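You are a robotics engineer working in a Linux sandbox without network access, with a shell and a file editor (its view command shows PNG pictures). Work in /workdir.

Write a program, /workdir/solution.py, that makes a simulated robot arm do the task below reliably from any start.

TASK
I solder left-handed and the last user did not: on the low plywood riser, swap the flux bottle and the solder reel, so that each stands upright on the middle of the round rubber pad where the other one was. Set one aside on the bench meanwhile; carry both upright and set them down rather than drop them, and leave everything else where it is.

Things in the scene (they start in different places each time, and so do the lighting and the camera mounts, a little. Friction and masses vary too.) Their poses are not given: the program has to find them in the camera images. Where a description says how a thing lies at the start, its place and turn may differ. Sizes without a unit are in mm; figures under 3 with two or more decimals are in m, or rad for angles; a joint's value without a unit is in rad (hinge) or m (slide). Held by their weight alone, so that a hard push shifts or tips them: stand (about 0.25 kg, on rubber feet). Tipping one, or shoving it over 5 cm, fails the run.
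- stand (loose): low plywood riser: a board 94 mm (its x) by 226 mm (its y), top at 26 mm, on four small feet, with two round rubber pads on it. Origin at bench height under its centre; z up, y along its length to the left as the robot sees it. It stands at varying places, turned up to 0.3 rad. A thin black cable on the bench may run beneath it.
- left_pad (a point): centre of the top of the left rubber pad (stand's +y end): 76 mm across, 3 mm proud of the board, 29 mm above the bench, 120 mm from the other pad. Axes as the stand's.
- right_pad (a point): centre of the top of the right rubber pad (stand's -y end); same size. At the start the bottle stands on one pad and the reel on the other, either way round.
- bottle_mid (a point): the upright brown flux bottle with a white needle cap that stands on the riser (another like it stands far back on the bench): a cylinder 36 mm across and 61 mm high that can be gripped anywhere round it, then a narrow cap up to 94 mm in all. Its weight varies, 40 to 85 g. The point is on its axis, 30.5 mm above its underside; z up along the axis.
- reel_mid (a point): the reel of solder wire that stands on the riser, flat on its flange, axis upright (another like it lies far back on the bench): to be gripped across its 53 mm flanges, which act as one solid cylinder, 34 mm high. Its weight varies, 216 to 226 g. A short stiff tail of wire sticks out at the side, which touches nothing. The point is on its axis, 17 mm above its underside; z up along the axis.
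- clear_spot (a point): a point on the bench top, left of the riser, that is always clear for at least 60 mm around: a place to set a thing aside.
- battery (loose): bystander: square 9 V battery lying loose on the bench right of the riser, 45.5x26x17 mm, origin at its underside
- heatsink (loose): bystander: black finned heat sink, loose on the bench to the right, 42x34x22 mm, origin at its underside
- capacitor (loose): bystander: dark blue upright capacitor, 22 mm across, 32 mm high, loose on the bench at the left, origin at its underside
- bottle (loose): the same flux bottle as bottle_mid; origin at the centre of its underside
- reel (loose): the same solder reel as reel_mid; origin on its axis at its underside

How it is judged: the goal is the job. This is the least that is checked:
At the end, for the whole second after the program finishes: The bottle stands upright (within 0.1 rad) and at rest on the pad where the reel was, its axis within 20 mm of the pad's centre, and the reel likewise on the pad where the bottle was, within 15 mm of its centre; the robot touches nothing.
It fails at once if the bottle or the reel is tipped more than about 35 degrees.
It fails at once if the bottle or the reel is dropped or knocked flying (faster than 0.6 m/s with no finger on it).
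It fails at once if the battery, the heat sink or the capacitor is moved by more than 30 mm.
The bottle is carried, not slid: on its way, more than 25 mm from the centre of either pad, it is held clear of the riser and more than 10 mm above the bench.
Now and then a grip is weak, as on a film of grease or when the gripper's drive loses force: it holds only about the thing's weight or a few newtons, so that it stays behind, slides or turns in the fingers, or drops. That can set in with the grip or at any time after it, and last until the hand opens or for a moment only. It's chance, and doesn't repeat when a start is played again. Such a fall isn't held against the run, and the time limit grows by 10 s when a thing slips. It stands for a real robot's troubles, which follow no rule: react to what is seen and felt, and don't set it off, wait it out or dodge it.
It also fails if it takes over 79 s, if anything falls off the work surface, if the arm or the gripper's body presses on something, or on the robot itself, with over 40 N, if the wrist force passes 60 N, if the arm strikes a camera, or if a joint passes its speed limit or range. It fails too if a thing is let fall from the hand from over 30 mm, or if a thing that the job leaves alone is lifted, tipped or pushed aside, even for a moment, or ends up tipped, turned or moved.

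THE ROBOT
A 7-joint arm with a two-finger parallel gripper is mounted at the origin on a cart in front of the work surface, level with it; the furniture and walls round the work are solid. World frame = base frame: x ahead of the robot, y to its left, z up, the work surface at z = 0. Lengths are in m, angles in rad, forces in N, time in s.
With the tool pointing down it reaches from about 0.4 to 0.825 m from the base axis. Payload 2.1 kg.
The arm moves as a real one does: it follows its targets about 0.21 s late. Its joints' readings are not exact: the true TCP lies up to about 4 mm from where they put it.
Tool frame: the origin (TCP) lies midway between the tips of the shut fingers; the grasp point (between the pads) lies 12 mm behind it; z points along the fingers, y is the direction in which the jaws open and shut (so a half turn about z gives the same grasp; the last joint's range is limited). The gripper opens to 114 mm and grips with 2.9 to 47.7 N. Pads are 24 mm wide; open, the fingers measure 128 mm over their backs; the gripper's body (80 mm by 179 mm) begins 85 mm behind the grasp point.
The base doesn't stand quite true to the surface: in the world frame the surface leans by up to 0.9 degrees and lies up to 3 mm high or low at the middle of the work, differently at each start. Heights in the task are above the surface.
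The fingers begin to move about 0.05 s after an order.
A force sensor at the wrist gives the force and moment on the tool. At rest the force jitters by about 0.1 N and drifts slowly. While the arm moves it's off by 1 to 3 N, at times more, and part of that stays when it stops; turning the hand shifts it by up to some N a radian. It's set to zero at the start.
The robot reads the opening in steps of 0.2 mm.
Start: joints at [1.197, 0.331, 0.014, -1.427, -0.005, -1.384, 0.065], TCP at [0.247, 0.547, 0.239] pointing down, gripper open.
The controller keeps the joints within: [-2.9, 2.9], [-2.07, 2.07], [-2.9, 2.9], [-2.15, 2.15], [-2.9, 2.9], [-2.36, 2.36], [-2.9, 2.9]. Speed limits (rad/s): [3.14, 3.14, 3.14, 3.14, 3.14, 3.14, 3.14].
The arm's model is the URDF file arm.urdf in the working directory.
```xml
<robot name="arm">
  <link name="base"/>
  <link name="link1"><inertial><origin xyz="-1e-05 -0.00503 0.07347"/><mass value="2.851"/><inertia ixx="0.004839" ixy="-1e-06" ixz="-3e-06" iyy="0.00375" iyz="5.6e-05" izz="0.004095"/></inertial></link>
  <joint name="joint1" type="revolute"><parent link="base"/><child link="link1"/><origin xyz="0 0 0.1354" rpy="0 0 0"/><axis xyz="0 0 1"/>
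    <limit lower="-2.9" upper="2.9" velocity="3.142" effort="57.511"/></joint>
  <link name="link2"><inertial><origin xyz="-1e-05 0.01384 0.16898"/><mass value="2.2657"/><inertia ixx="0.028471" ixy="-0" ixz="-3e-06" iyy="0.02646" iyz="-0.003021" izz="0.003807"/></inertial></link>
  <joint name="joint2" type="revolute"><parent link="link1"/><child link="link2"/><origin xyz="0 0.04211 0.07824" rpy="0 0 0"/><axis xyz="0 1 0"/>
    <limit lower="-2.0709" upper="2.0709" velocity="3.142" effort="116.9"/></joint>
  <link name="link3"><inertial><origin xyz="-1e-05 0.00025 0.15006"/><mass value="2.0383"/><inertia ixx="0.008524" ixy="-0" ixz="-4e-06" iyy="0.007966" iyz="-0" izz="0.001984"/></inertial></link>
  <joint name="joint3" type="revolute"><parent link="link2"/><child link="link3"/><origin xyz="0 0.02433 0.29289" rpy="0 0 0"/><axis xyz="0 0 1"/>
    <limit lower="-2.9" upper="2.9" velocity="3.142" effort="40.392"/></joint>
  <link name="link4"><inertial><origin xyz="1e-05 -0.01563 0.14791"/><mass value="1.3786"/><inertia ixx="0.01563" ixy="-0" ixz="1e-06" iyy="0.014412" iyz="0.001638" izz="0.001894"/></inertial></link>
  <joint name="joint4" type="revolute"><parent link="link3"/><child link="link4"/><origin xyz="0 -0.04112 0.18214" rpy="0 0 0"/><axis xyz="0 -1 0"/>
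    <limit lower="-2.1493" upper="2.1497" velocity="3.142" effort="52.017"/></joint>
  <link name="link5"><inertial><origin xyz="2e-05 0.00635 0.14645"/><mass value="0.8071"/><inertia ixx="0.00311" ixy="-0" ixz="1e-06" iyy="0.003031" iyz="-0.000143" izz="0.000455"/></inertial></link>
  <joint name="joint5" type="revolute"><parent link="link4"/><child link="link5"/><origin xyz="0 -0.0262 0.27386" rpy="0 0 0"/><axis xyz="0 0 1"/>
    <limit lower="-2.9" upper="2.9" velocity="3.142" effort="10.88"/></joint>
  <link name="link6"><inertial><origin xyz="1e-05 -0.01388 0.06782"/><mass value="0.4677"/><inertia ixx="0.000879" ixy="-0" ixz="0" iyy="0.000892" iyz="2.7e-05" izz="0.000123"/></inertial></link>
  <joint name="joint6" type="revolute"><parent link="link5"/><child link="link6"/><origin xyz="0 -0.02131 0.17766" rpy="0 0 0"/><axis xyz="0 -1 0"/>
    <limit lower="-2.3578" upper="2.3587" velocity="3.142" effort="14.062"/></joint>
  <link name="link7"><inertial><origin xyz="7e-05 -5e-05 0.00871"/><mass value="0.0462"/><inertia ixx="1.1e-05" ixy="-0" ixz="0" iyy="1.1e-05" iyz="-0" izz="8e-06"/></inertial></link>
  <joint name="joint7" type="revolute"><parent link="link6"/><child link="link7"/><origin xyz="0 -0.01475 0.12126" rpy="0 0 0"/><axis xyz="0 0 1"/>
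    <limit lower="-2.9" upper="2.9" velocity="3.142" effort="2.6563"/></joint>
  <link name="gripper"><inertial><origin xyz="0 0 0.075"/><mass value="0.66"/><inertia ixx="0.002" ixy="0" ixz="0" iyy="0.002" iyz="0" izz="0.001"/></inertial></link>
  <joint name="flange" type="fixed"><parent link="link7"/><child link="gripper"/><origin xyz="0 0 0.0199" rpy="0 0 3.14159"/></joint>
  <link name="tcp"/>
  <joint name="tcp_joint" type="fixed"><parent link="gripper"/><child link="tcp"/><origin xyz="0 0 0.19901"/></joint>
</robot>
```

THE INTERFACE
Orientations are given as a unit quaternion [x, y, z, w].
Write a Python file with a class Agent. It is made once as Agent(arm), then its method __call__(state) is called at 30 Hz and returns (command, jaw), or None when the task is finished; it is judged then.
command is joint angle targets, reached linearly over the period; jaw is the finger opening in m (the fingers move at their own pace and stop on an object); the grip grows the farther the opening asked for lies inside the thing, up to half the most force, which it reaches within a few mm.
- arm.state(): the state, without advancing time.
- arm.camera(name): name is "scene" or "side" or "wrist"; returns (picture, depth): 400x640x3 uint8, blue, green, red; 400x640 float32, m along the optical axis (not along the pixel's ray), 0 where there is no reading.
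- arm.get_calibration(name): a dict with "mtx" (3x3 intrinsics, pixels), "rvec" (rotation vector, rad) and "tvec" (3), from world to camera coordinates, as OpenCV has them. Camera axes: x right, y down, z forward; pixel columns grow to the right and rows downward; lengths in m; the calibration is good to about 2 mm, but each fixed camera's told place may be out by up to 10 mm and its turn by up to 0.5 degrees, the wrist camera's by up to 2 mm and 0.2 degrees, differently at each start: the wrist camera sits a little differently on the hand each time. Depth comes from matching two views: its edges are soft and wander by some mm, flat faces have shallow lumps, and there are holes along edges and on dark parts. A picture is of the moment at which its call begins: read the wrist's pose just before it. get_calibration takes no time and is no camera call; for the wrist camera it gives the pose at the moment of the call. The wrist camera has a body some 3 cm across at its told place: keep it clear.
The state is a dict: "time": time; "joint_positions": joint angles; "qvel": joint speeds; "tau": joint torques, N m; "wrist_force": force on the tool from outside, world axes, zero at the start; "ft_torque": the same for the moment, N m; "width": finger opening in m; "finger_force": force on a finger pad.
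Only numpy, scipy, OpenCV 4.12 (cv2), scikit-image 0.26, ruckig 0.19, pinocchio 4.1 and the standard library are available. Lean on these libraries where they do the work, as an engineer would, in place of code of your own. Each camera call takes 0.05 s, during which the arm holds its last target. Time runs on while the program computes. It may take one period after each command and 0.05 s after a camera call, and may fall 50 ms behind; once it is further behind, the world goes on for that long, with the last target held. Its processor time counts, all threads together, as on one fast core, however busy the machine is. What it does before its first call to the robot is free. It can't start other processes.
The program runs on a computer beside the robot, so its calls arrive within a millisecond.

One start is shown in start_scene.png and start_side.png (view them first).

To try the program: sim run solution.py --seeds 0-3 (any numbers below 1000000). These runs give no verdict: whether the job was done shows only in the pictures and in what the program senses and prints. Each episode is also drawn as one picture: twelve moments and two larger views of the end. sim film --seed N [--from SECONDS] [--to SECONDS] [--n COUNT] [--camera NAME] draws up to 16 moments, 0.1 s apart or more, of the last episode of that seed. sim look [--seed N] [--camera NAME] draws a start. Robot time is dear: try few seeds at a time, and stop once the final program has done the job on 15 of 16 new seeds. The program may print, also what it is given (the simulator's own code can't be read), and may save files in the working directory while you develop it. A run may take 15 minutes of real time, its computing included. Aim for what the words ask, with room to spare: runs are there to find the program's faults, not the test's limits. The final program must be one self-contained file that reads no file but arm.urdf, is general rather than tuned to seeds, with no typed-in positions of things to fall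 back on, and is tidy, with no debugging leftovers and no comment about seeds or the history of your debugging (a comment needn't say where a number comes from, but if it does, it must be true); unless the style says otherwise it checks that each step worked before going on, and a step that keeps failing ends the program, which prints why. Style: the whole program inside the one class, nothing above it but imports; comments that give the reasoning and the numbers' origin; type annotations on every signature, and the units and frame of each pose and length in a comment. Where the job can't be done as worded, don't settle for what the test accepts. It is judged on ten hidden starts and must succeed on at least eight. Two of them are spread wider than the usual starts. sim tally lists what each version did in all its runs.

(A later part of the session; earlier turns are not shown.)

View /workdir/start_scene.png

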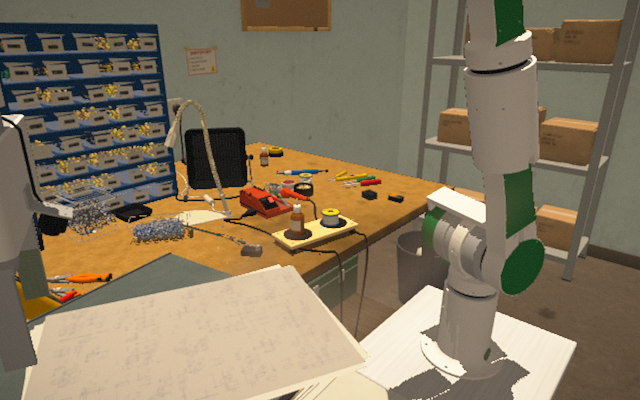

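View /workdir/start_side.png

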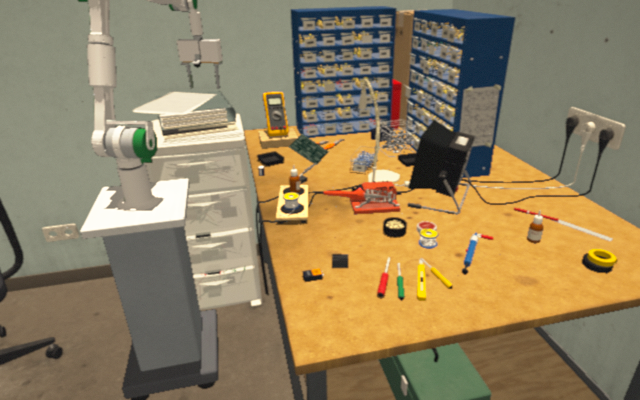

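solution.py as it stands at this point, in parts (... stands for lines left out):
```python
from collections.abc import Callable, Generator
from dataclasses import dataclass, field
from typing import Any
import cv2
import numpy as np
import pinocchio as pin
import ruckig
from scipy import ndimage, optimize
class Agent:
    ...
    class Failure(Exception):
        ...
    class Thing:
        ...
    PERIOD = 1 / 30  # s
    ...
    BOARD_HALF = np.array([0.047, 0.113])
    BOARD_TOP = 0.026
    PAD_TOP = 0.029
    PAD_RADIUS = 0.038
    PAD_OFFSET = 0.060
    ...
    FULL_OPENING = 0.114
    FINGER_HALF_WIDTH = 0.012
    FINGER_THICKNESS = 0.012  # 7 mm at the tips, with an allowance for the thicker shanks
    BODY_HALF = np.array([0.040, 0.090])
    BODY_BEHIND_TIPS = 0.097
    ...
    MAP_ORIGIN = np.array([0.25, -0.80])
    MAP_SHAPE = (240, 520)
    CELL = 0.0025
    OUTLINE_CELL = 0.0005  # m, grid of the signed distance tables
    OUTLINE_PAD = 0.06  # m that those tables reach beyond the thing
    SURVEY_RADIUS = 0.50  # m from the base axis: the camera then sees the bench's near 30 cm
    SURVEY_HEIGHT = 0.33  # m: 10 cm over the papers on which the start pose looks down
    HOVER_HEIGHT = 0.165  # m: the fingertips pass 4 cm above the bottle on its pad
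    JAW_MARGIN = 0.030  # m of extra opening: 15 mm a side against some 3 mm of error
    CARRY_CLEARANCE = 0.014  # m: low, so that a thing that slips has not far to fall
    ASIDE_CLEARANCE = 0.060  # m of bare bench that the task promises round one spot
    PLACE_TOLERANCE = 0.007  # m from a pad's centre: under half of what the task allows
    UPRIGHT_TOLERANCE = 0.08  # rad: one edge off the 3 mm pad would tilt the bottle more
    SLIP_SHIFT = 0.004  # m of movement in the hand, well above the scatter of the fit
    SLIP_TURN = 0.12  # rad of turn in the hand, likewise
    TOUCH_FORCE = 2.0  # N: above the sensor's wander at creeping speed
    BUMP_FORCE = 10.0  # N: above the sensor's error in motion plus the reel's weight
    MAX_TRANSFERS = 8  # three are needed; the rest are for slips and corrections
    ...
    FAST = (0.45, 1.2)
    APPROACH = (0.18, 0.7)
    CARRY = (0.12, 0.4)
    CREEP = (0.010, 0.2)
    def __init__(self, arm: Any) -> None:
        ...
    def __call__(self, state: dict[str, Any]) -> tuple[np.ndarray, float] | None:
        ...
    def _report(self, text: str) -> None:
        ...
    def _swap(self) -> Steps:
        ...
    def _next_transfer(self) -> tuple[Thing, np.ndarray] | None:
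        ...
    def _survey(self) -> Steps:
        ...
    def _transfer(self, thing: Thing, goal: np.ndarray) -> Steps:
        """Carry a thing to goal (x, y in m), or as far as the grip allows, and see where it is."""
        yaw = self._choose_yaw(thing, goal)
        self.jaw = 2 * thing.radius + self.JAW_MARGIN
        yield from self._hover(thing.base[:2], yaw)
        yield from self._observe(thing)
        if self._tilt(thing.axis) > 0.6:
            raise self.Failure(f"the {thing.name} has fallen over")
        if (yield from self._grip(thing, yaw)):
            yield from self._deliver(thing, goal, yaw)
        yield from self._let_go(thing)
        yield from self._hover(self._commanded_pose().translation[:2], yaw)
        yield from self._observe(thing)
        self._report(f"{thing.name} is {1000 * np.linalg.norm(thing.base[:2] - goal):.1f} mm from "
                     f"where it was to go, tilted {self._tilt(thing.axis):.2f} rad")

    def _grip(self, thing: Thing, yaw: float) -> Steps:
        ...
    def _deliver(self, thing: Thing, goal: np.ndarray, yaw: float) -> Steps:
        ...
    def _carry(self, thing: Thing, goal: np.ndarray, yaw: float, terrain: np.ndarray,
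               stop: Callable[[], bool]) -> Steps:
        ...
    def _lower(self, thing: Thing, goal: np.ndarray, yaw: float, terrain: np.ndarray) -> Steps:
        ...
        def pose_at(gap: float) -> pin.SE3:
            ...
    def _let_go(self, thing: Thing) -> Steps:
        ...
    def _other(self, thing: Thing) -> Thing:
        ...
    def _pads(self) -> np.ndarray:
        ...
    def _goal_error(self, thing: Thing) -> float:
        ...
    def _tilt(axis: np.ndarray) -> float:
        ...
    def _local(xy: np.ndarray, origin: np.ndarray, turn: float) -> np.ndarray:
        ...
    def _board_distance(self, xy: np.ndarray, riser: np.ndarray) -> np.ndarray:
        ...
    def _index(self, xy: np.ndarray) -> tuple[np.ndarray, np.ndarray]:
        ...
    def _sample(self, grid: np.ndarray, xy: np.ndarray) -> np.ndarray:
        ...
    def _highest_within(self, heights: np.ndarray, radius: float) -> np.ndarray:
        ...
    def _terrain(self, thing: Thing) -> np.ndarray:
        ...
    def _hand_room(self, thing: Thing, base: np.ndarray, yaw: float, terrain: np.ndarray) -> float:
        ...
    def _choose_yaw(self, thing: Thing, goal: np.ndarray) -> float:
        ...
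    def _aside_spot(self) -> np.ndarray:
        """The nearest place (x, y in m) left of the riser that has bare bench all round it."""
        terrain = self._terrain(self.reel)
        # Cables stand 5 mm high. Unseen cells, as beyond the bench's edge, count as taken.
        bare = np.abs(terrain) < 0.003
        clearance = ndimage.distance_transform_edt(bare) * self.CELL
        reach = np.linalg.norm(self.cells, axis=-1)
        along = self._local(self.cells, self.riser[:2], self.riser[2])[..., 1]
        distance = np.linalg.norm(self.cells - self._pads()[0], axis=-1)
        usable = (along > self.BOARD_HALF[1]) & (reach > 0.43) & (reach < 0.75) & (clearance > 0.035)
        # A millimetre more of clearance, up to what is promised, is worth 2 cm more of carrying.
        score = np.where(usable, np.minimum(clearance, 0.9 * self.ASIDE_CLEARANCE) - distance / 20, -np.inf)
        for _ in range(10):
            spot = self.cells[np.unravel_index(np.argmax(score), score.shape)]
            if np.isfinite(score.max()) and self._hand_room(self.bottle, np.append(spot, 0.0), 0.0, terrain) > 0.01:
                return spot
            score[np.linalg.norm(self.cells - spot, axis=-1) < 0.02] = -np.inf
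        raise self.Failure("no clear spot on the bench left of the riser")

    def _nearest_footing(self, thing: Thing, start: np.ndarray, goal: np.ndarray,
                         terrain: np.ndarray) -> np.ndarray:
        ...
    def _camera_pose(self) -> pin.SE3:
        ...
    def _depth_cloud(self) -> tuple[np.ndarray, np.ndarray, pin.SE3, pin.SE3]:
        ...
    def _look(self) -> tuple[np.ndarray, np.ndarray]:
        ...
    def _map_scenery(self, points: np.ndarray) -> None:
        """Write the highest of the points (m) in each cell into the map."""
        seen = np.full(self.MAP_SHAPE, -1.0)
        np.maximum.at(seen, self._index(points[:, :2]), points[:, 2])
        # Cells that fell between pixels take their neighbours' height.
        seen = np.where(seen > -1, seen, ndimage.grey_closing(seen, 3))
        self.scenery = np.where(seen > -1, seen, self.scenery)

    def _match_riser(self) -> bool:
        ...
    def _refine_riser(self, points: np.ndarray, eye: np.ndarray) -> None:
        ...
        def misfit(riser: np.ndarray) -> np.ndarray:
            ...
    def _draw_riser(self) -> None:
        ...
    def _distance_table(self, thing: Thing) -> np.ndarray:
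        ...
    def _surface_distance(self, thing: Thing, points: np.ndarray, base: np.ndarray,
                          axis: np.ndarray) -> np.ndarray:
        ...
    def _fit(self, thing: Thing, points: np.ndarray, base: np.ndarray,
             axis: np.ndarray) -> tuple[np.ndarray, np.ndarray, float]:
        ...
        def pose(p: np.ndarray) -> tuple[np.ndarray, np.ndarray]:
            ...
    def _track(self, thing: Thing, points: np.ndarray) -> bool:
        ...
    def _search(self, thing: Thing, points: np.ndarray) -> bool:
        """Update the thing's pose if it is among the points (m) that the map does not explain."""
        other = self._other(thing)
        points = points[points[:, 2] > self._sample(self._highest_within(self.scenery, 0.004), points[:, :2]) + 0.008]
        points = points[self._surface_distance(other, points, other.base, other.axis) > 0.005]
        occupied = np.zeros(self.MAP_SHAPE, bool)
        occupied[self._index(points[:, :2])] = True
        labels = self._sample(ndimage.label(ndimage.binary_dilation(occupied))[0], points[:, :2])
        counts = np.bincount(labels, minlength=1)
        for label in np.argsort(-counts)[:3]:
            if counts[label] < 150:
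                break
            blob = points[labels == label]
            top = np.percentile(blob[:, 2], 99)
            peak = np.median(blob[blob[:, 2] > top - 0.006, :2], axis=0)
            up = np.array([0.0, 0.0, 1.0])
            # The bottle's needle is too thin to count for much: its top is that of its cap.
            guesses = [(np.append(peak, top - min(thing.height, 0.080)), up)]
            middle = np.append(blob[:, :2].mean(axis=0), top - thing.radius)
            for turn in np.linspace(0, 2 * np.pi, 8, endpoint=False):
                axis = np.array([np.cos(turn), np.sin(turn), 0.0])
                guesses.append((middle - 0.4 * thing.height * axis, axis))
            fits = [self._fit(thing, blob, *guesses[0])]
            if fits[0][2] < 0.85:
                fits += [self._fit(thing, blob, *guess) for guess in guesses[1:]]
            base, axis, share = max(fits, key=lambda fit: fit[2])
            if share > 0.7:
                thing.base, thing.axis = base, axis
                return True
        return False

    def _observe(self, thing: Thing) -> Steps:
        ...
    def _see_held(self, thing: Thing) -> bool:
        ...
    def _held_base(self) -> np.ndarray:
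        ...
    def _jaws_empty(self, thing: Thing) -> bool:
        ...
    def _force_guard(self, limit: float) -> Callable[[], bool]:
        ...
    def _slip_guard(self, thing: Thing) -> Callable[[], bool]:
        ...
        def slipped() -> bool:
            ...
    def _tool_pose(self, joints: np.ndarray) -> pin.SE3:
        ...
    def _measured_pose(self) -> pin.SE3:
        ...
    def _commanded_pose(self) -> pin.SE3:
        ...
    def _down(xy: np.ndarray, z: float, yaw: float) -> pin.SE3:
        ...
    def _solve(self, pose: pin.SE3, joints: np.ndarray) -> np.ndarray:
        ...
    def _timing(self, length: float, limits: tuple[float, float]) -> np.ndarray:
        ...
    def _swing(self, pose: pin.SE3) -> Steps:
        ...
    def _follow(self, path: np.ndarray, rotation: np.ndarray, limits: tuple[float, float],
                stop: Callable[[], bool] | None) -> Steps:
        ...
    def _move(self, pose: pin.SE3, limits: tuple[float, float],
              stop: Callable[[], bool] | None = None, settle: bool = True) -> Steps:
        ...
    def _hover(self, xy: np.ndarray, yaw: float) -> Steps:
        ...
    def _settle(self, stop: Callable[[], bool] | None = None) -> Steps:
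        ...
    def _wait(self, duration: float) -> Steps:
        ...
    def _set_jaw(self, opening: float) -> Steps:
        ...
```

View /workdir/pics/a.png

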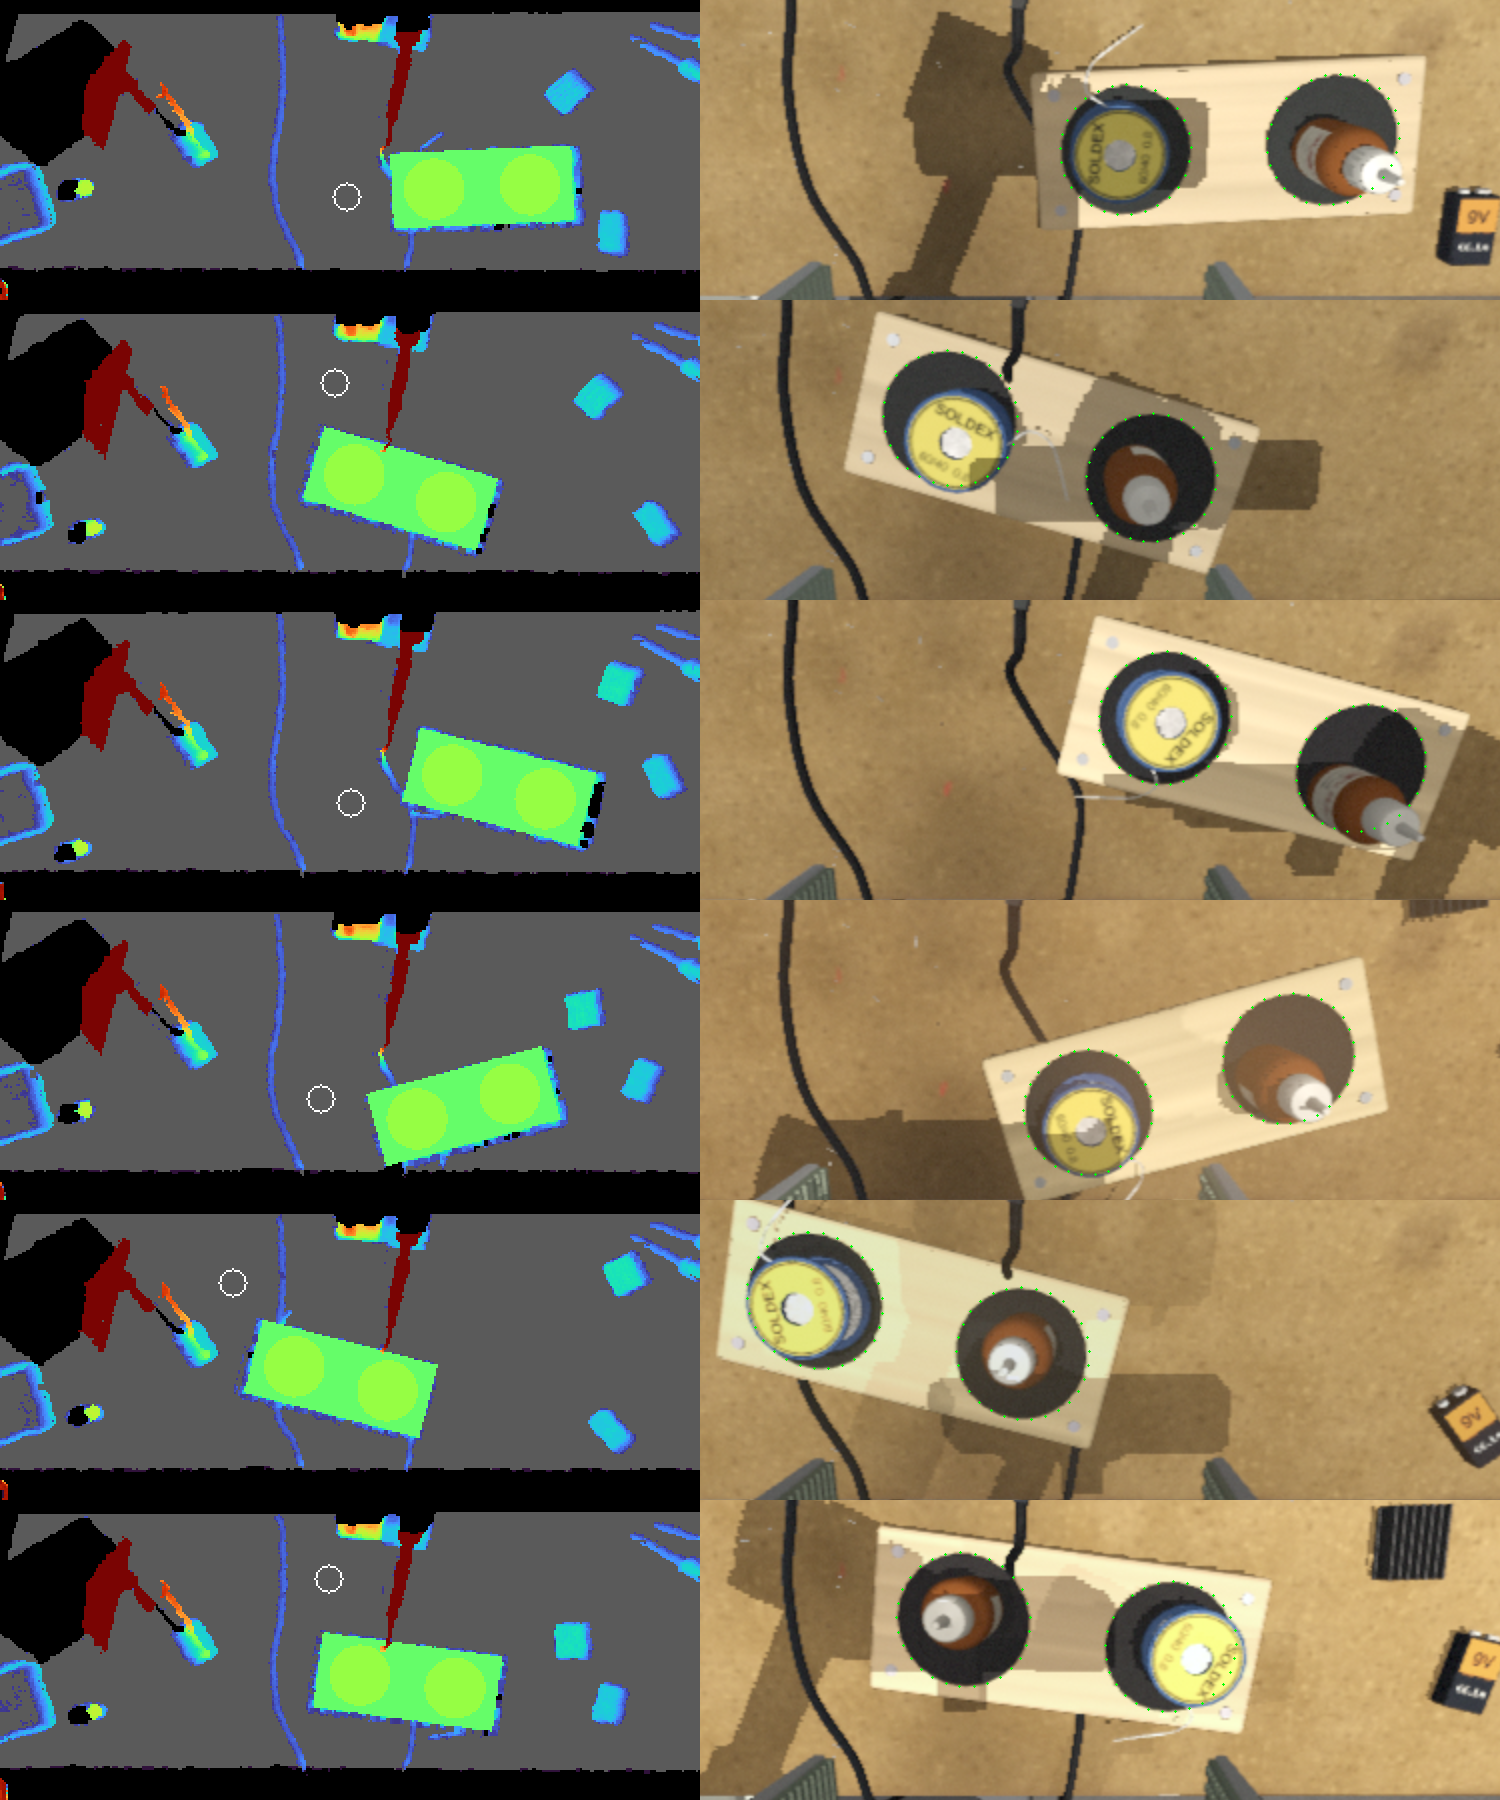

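```bash
cd /workdir; python - <<'E'
s=open('solution.py').read()
def rep(a,b):
    global s
    assert s.count(a)==1,a
    s=s.replace(a,b)
rep("""        self.scenery = np.where(seen > -1, seen, self.scenery)
""","""        # A newer look is a closer one and wins, except where it only sees beneath an overhang.
        overhung = self.scenery > seen + 0.015
        self.scenery = np.where((seen > -1) & ~overhung, seen, self.scenery)
""")
rep("""        points = points[points[:, 2] > self._sample(self._highest_within(self.scenery, 0.004), points[:, :2]) + 0.008]
""","""        # Small unseen patches are the shadows of low things; wide ones may hide anything.
        hidden = ndimage.binary_opening(np.isnan(self.scenery), iterations=4)
        explained = self._highest_within(np.where(hidden, 1.0, self.scenery), 0.004) + 0.008
        points = points[points[:, 2] > self._sample(explained, points[:, :2])]
""")
rep("""        counts = np.bincount(labels, minlength=1)
        for label in np.argsort(-counts)[:3]:
            if counts[label] < 150:
                break
            blob = points[labels == label]
            top = np.percentile(blob[:, 2], 99)
""","""        blobs = [points[labels == label] for label in np.flatnonzero(np.bincount(labels) > 150)]
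        for blob in sorted(blobs, key=lambda b: np.linalg.norm(b.mean(axis=0) - thing.base))[:3]:
            # However it lies, the thing shows a breadth of at least its radius every way.
            if np.sqrt(12 * np.linalg.eigvalsh(np.cov(blob[:, :2].T))[0]) < thing.radius:
                continue
            top = np.percentile(blob[:, 2], 99)
""")
rep("""        distance = np.linalg.norm(self.cells - self._pads()[0], axis=-1)
""","""        # Going fore or aft counts fourfold, since the jaws do not hem the bottle in that way.
        distance = np.linalg.norm((self.cells - self._pads()[0]) * [4.0, 1.0], axis=-1)
""")
rep("""            yield from self._deliver(thing, goal, yaw)
""","""            yield from self._deliver(thing, goal, yaw)
            thing.base = self._held_base()
""")
open('solution.py','w').write(s)
E
cat > dev/wrap.py <<'E'

import pickle,time as _t
_Base=Agent
class _Arm:
    def __init__(s,arm,o): s.a=arm;s.o=o
    def state(s): return s.a.state()
    def get_calibration(s,n): return s.a.get_calibration(n)
    def camera(s,n):
        st=s.a.state();c=s.a.get_calibration(n);r=s.a.camera(n);s.o.pics.append((st,c,r[0],r[1]));return r
class Agent(_Base):
    def __init__(s,arm):
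        s.pics=[];s.log=[];s.ev=[];super().__init__(_Arm(arm,s))
    def _see_held(s,th):
        r=super()._see_held(th);s.ev.append((s.state['time'],th.name,r,s.held[0].copy(),s.held[1].copy()));return r
    def __call__(s,st):
        r=super().__call__(st)
        s.log.append((st,s._commanded_pose().translation.copy(),s._measured_pose().translation.copy(),s.jaw))
        if r is None:
            n='/workdir/data/r_%d.pkl'%(_t.time()*1000%1e9);print(n,s.riser)
            pickle.dump(dict(log=s.log,ev=s.ev,pics=s.pics,scenery=s.scenery),open(n,'wb'))
        return r
E
cat > dev/run.sh <<'E'
cd /workdir; cat solution.py dev/wrap.py > dev/dbg.py; sim run dev/dbg.py --seeds $1
E
OMP_NUM_THREADS=1 python dev/off.py | grep -E "riser|aside"; sh dev/run.sh 0-1
```

```text
  riser [ 0.4899 -0.3535  0.0442] True [ 0.4905 -0.4063  0.0281] 0.036 0.01s True [ 0.4904 -0.2892  0.0292] 0.010 0.02s 
  riser [ 0.4901 -0.3539  0.0459] True [ 0.4899 -0.405   0.0281] 0.016 0.02s True [ 0.4895 -0.289   0.0293] 0.003 0.02s 
  riser [ 0.4904 -0.3535  0.0486] True [ 0.4899 -0.4054  0.0284] 0.008 0.02s True [ 0.4904 -0.2892  0.0293] 0.004 0.02s 
  riser [ 0.49   -0.3501  0.0429] False [ 0.4899 -0.4054  0.0284] 0.008 0.01s True [ 0.4914 -0.289   0.0293] 0.003 0.01s 
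aside [ 0.485 -0.18 ] 0.0 0.0 0.08426094055175781
  riser [ 0.4878 -0.2524 -0.294 ] True [ 0.4742 -0.2983  0.0293] 0.024 0.01s True [ 0.4964 -0.2044  0.0297] 0.004 0.02s 
  riser [ 0.4882 -0.2519 -0.2937] True [ 0.4762 -0.2982  0.0292] 0.022 0.02s True [ 0.4968 -0.2036  0.0298] 0.006 0.01s 
  riser [ 0.4887 -0.2514 -0.2899] True [ 0.4765 -0.3012  0.0291] 0.033 0.02s True [ 0.4965 -0.2034  0.0299] 0.005 0.02s 
  riser [ 0.4886 -0.2515 -0.292 ] True [ 0.4746 -0.2992  0.0292] 0.004 0.02s True [ 0.4975 -0.2058  0.0299] 0.002 0.02s 
aside [ 0.47   -0.0325] 0.0 0.0 0.08333802223205566
  riser [ 0.4897 -0.3757 -0.2486] True [ 0.4613 -0.42    0.0287] 0.011 0.01s True [ 0.5062 -0.3171  0.0297] 0.012 0.01s 
  riser [ 0.4901 -0.3749 -0.2504] True [ 0.4633 -0.4184  0.0291] 0.013 0.02s True [ 0.5069 -0.3157  0.0299] 0.004 0.01s 
  riser [ 0.4905 -0.3743 -0.2499] True [ 0.4635 -0.4173  0.0291] 0.012 0.02s True [ 0.5067 -0.3144  0.0299] 0.004 0.01s 
  riser [ 0.4911 -0.3713 -0.2483] False [ 0.4635 -0.4173  0.0291] 0.012 0.01s True [ 0.5066 -0.317   0.0299] 0.005 0.01s 
aside [ 0.5025 -0.1725] 0.0 0.0 0.09889435768127441
  riser [ 0.4654 -0.3319  0.2695] True [ 0.4751 -0.3755  0.0287] 0.031 0.01s True [ 0.4474 -0.2756  0.0297] 0.012 0.01s 
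  riser [ 0.4657 -0.3305  0.2658] True [ 0.4746 -0.3745  0.0288] 0.010 0.02s True [ 0.4476 -0.2745  0.0296] 0.005 0.01s 
  riser [ 0.4663 -0.3306  0.266 ] True [ 0.4745 -0.3746  0.0288] 0.009 0.02s True [ 0.4483 -0.2741  0.0297] 0.004 0.02s 
  riser [ 0.4666 -0.3287  0.2665] False [ 0.4745 -0.3746  0.0288] 0.009 0.01s True [ 0.4487 -0.2752  0.0296] 0.001 0.01s 
aside [ 0.475  -0.1525] 0.0 0.0 0.08292150497436523
  riser [ 0.4998 -0.1782 -0.2528] True [ 0.4953 -0.236   0.0286] 0.058 0.02s True [ 0.5132 -0.1248  0.0291] 0.013 0.01s 
  riser [ 0.5004 -0.1775 -0.2534] True [ 0.4945 -0.2386  0.0284] 0.023 0.02s True [ 0.514  -0.1255  0.0293] 0.008 0.01s 
  riser [ 0.5007 -0.1781 -0.2525] True [ 0.4942 -0.2389  0.0284] 0.022 0.02s True [ 0.5145 -0.1247  0.0293] 0.007 0.02s 
  riser [ 0.5006 -0.1767 -0.2518] True [ 0.494  -0.2362  0.0285] 0.016 0.02s True [ 0.5138 -0.1253  0.0293] 0.002 0.02s 
aside [0.4925 0.0625] 0.0 0.0 0.08412766456604004
  riser [ 0.496  -0.2617 -0.1336] True [ 0.5123 -0.2104  0.0291] 0.029 0.02s True [ 0.4866 -0.3306  0.0295] 0.002 0.01s 
  riser [ 0.4966 -0.2609 -0.1348] True [ 0.512  -0.21    0.0285] 0.032 0.02s True [ 0.4869 -0.33    0.0294] 0.001 0.02s 
  riser [ 0.4969 -0.2613 -0.1341] True [ 0.5133 -0.2086  0.0286] 0.011 0.02s True [ 0.4874 -0.3292  0.0294] 0.002 0.01s 
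  riser [ 0.4964 -0.2593 -0.1349] True [ 0.5118 -0.206   0.0288] 0.015 0.02s True [ 0.4874 -0.3298  0.0295] 0.001 0.01s 
aside [ 0.475  -0.0375] 0.0 0.0 0.08415746688842773
seed 0: stopped at 37.20 s: the program stopped with an error, or used up its computing time (37.2 s, 0.45 s of it while the program computed)
  peaks (forces smoothed over 0.04 s; joint_speed as a share of its limit): {'wrist_N': 3.84, 'joint_speed': 0.36}
  printed:
    Traceback (most recent call last):
      File "/workdir/dev/dbg.py", line 803, in __call__
        pickle.dump(dict(log=s.log,ev=s.ev,pics=s.pics,scenery=s.scenery),open(n,'wb'))
        ~~~~~~~~~~~^^^^^^^^^^^^^^^^^^^^^^^^^^^^^^^^^^^^^^^^^^^^^^^^^^^^^^^^^^^^^^^^^^^^
    OSError: [Errno 27] File too large
     16.5 s  bottle is 1.9 mm from where it was to go, tilted 0.03 rad
     26.6 s  reel is 1.5 mm from where it was to go, tilted 0.00 rad
     37.1 s  bottle is 0.6 mm from where it was to go, tilted 0.01 rad
     37.1 s  swapped: bottle 0.3 mm from its pad's centre, reel 1.7 mm from its pad's centre
    /workdir/data/r_215470998.pkl [ 0.48854378 -0.25212872 -0.29396582]
seed 1: stopped at 36.22 s: the program stopped with an error, or used up its computing time (36.22 s, 0.28 s of it while the program computed)
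  peaks (forces smoothed over 0.04 s; joint_speed as a share of its limit): {'wrist_N': 3.62, 'joint_speed': 0.36}
  printed:
    Traceback (most recent call last):
      File "/workdir/dev/dbg.py", line 803, in __call__
        pickle.dump(dict(log=s.log,ev=s.ev,pics=s.pics,scenery=s.scenery),open(n,'wb'))
        ~~~~~~~~~~~^^^^^^^^^^^^^^^^^^^^^^^^^^^^^^^^^^^^^^^^^^^^^^^^^^^^^^^^^^^^^^^^^^^^
    OSError: [Errno 27] File too large
     15.9 s  bottle is 0.9 mm from where it was to go, tilted 0.01 rad
     25.9 s  reel is 1.9 mm from where it was to go, tilted 0.00 rad
     36.2 s  bottle is 1.2 mm from where it was to go, tilted 0.02 rad
     36.2 s  swapped: bottle 1.0 mm from its pad's centre, reel 2.5 mm from its pad's centre
    /workdir/data/r_215468787.pkl [ 0.46597853 -0.33056515  0.2677252 ]
seed 0 drawn, picture: /workdir/pics/film_14_0.png
seed 1 drawn, picture: /workdir/pics/film_14_1.png
2 run
```

```bash
cd /workdir; rm data/r_*; python - <<'E'
s=open('dev/wrap.py').read()
s=s.replace("pics=s.pics,","pics=[(a,c,cv2.imencode('.jpg',i)[1],cv2.imencode('.png',(np.clip(d,0,6)*5000).astype(np.uint16))[1]) for a,c,i,d in s.pics[:110]],")
open('dev/wrap.py','w').write(s)
E
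sh dev/run.sh 2-5; ls -la data
```

View /workdir/pics/film_14_0.png

```text
seed 2: ran (39.35 s, 0.82 s of it while the program computed)
  peaks (forces smoothed over 0.04 s; joint_speed as a share of its limit): {'wrist_N': 2.47, 'joint_speed': 0.36}
  printed:
     17.1 s  bottle is 2.6 mm from where it was to go, tilted 0.01 rad
     27.1 s  reel is 1.5 mm from where it was to go, tilted 0.00 rad
     37.6 s  bottle is 2.3 mm from where it was to go, tilted 0.00 rad
     37.6 s  swapped: bottle 1.9 mm from its pad's centre, reel 2.1 mm from its pad's centre
    /workdir/data/r_215611120.pkl [ 0.49106092 -0.37435355 -0.24864317]
seed 3: ran (39.16 s, 0.71 s of it while the program computed)
  peaks (forces smoothed over 0.04 s; joint_speed as a share of its limit): {'wrist_N': 4.35, 'joint_speed': 0.36}
  printed:
     17.1 s  bottle is 1.2 mm from where it was to go, tilted 0.03 rad
     27.2 s  reel is 1.5 mm from where it was to go, tilted 0.00 rad
     37.4 s  bottle is 1.4 mm from where it was to go, tilted 0.00 rad
     37.4 s  swapped: bottle 1.9 mm from its pad's centre, reel 2.2 mm from its pad's centre
    /workdir/data/r_215585127.pkl [ 0.49079772 -0.35369353  0.04768791]
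seed 4: ran (39.74 s, 0.82 s of it while the program computed)
  peaks (forces smoothed over 0.04 s; joint_speed as a share of its limit): {'wrist_N': 4.84, 'joint_speed': 0.36}
  printed:
     16.8 s  bottle is 0.8 mm from where it was to go, tilted 0.01 rad
     27.0 s  reel is 1.5 mm from where it was to go, tilted 0.00 rad
     38.0 s  bottle is 0.3 mm from where it was to go, tilted 0.02 rad
     38.0 s  swapped: bottle 1.0 mm from its pad's centre, reel 2.3 mm from its pad's centre
    /workdir/data/r_215603594.pkl [ 0.50136943 -0.17705496 -0.25263531]
seed 5: ran (46.1 s, 0.8 s of it while the program computed)
  peaks (forces smoothed over 0.04 s; joint_speed as a share of its limit): {'wrist_N': 3.96, 'joint_speed': 0.36}
  printed:
     15.8 s  bottle is 0.5 mm from where it was to go, tilted 0.01 rad
     26.7 s  reel is 0.6 mm from where it was to go, tilted 0.00 rad
     30.8 s  the bottle slipped
     33.0 s  bottle is 282.2 mm from where it was to go, tilted 0.01 rad
     44.2 s  bottle is 0.7 mm from where it was to go, tilted 0.01 rad
     44.2 s  swapped: bottle 1.3 mm from its pad's centre, reel 1.2 mm from its pad's centre
    /workdir/data/r_215624628.pkl [ 0.49718258 -0.26119906 -0.1302832 ]
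seed 2 drawn, picture: /workdir/pics/film_18_2.png
seed 3 drawn, picture: /workdir/pics/film_18_3.png
seed 4 drawn, picture: /workdir/pics/film_18_4.png
seed 5 drawn, picture: /workdir/pics/film_18_5.png
4 run
total 172392
drwxr-xr-x 2 agent agent     4096 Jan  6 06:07 .
drwxr-xr-x 5 agent agent     4096 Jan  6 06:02 ..
-rw-r--r-- 1 agent agent 17740404 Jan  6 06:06 r_215585127.pkl
-rw-r--r-- 1 agent agent 19502744 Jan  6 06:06 r_215603594.pkl
-rw-r--r-- 1 agent agent 18669353 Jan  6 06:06 r_215611120.pkl
-rw-r--r-- 1 agent agent 22838771 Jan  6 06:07 r_215624628.pkl
-rw-r--r-- 1 agent agent  5377672 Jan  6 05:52 s_1799214743424.pkl
-rw-r--r-- 1 agent agent  5377672 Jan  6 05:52 s_1799214743528.pkl
-rw-r--r-- 1 agent agent  5377672 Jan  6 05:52 s_1799214743530.pkl
-rw-r--r-- 1 agent agent  5377672 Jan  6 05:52 s_1799214743537.pkl
-rw-r--r-- 1 agent agent  5377672 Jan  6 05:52 s_1799214751323.pkl
-rw-r--r-- 1 agent agent  5377672 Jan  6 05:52 s_1799214751482.pkl
-rw-r--r-- 1 agent agent 10914426 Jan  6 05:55 w_1799214901638.pkl
-rw-r--r-- 1 agent agent 10914426 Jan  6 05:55 w_1799214902208.pkl
-rw-r--r-- 1 agent agent 10914426 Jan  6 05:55 w_1799214902684.pkl
-rw-r--r-- 1 agent agent 10914426 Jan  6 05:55 w_1799214902724.pkl
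-rw-r--r-- 1 agent agent 10914426 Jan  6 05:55 w_1799214917815.pkl
-rw-r--r-- 1 agent agent 10914426 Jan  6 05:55 w_1799214918307.pkl
```

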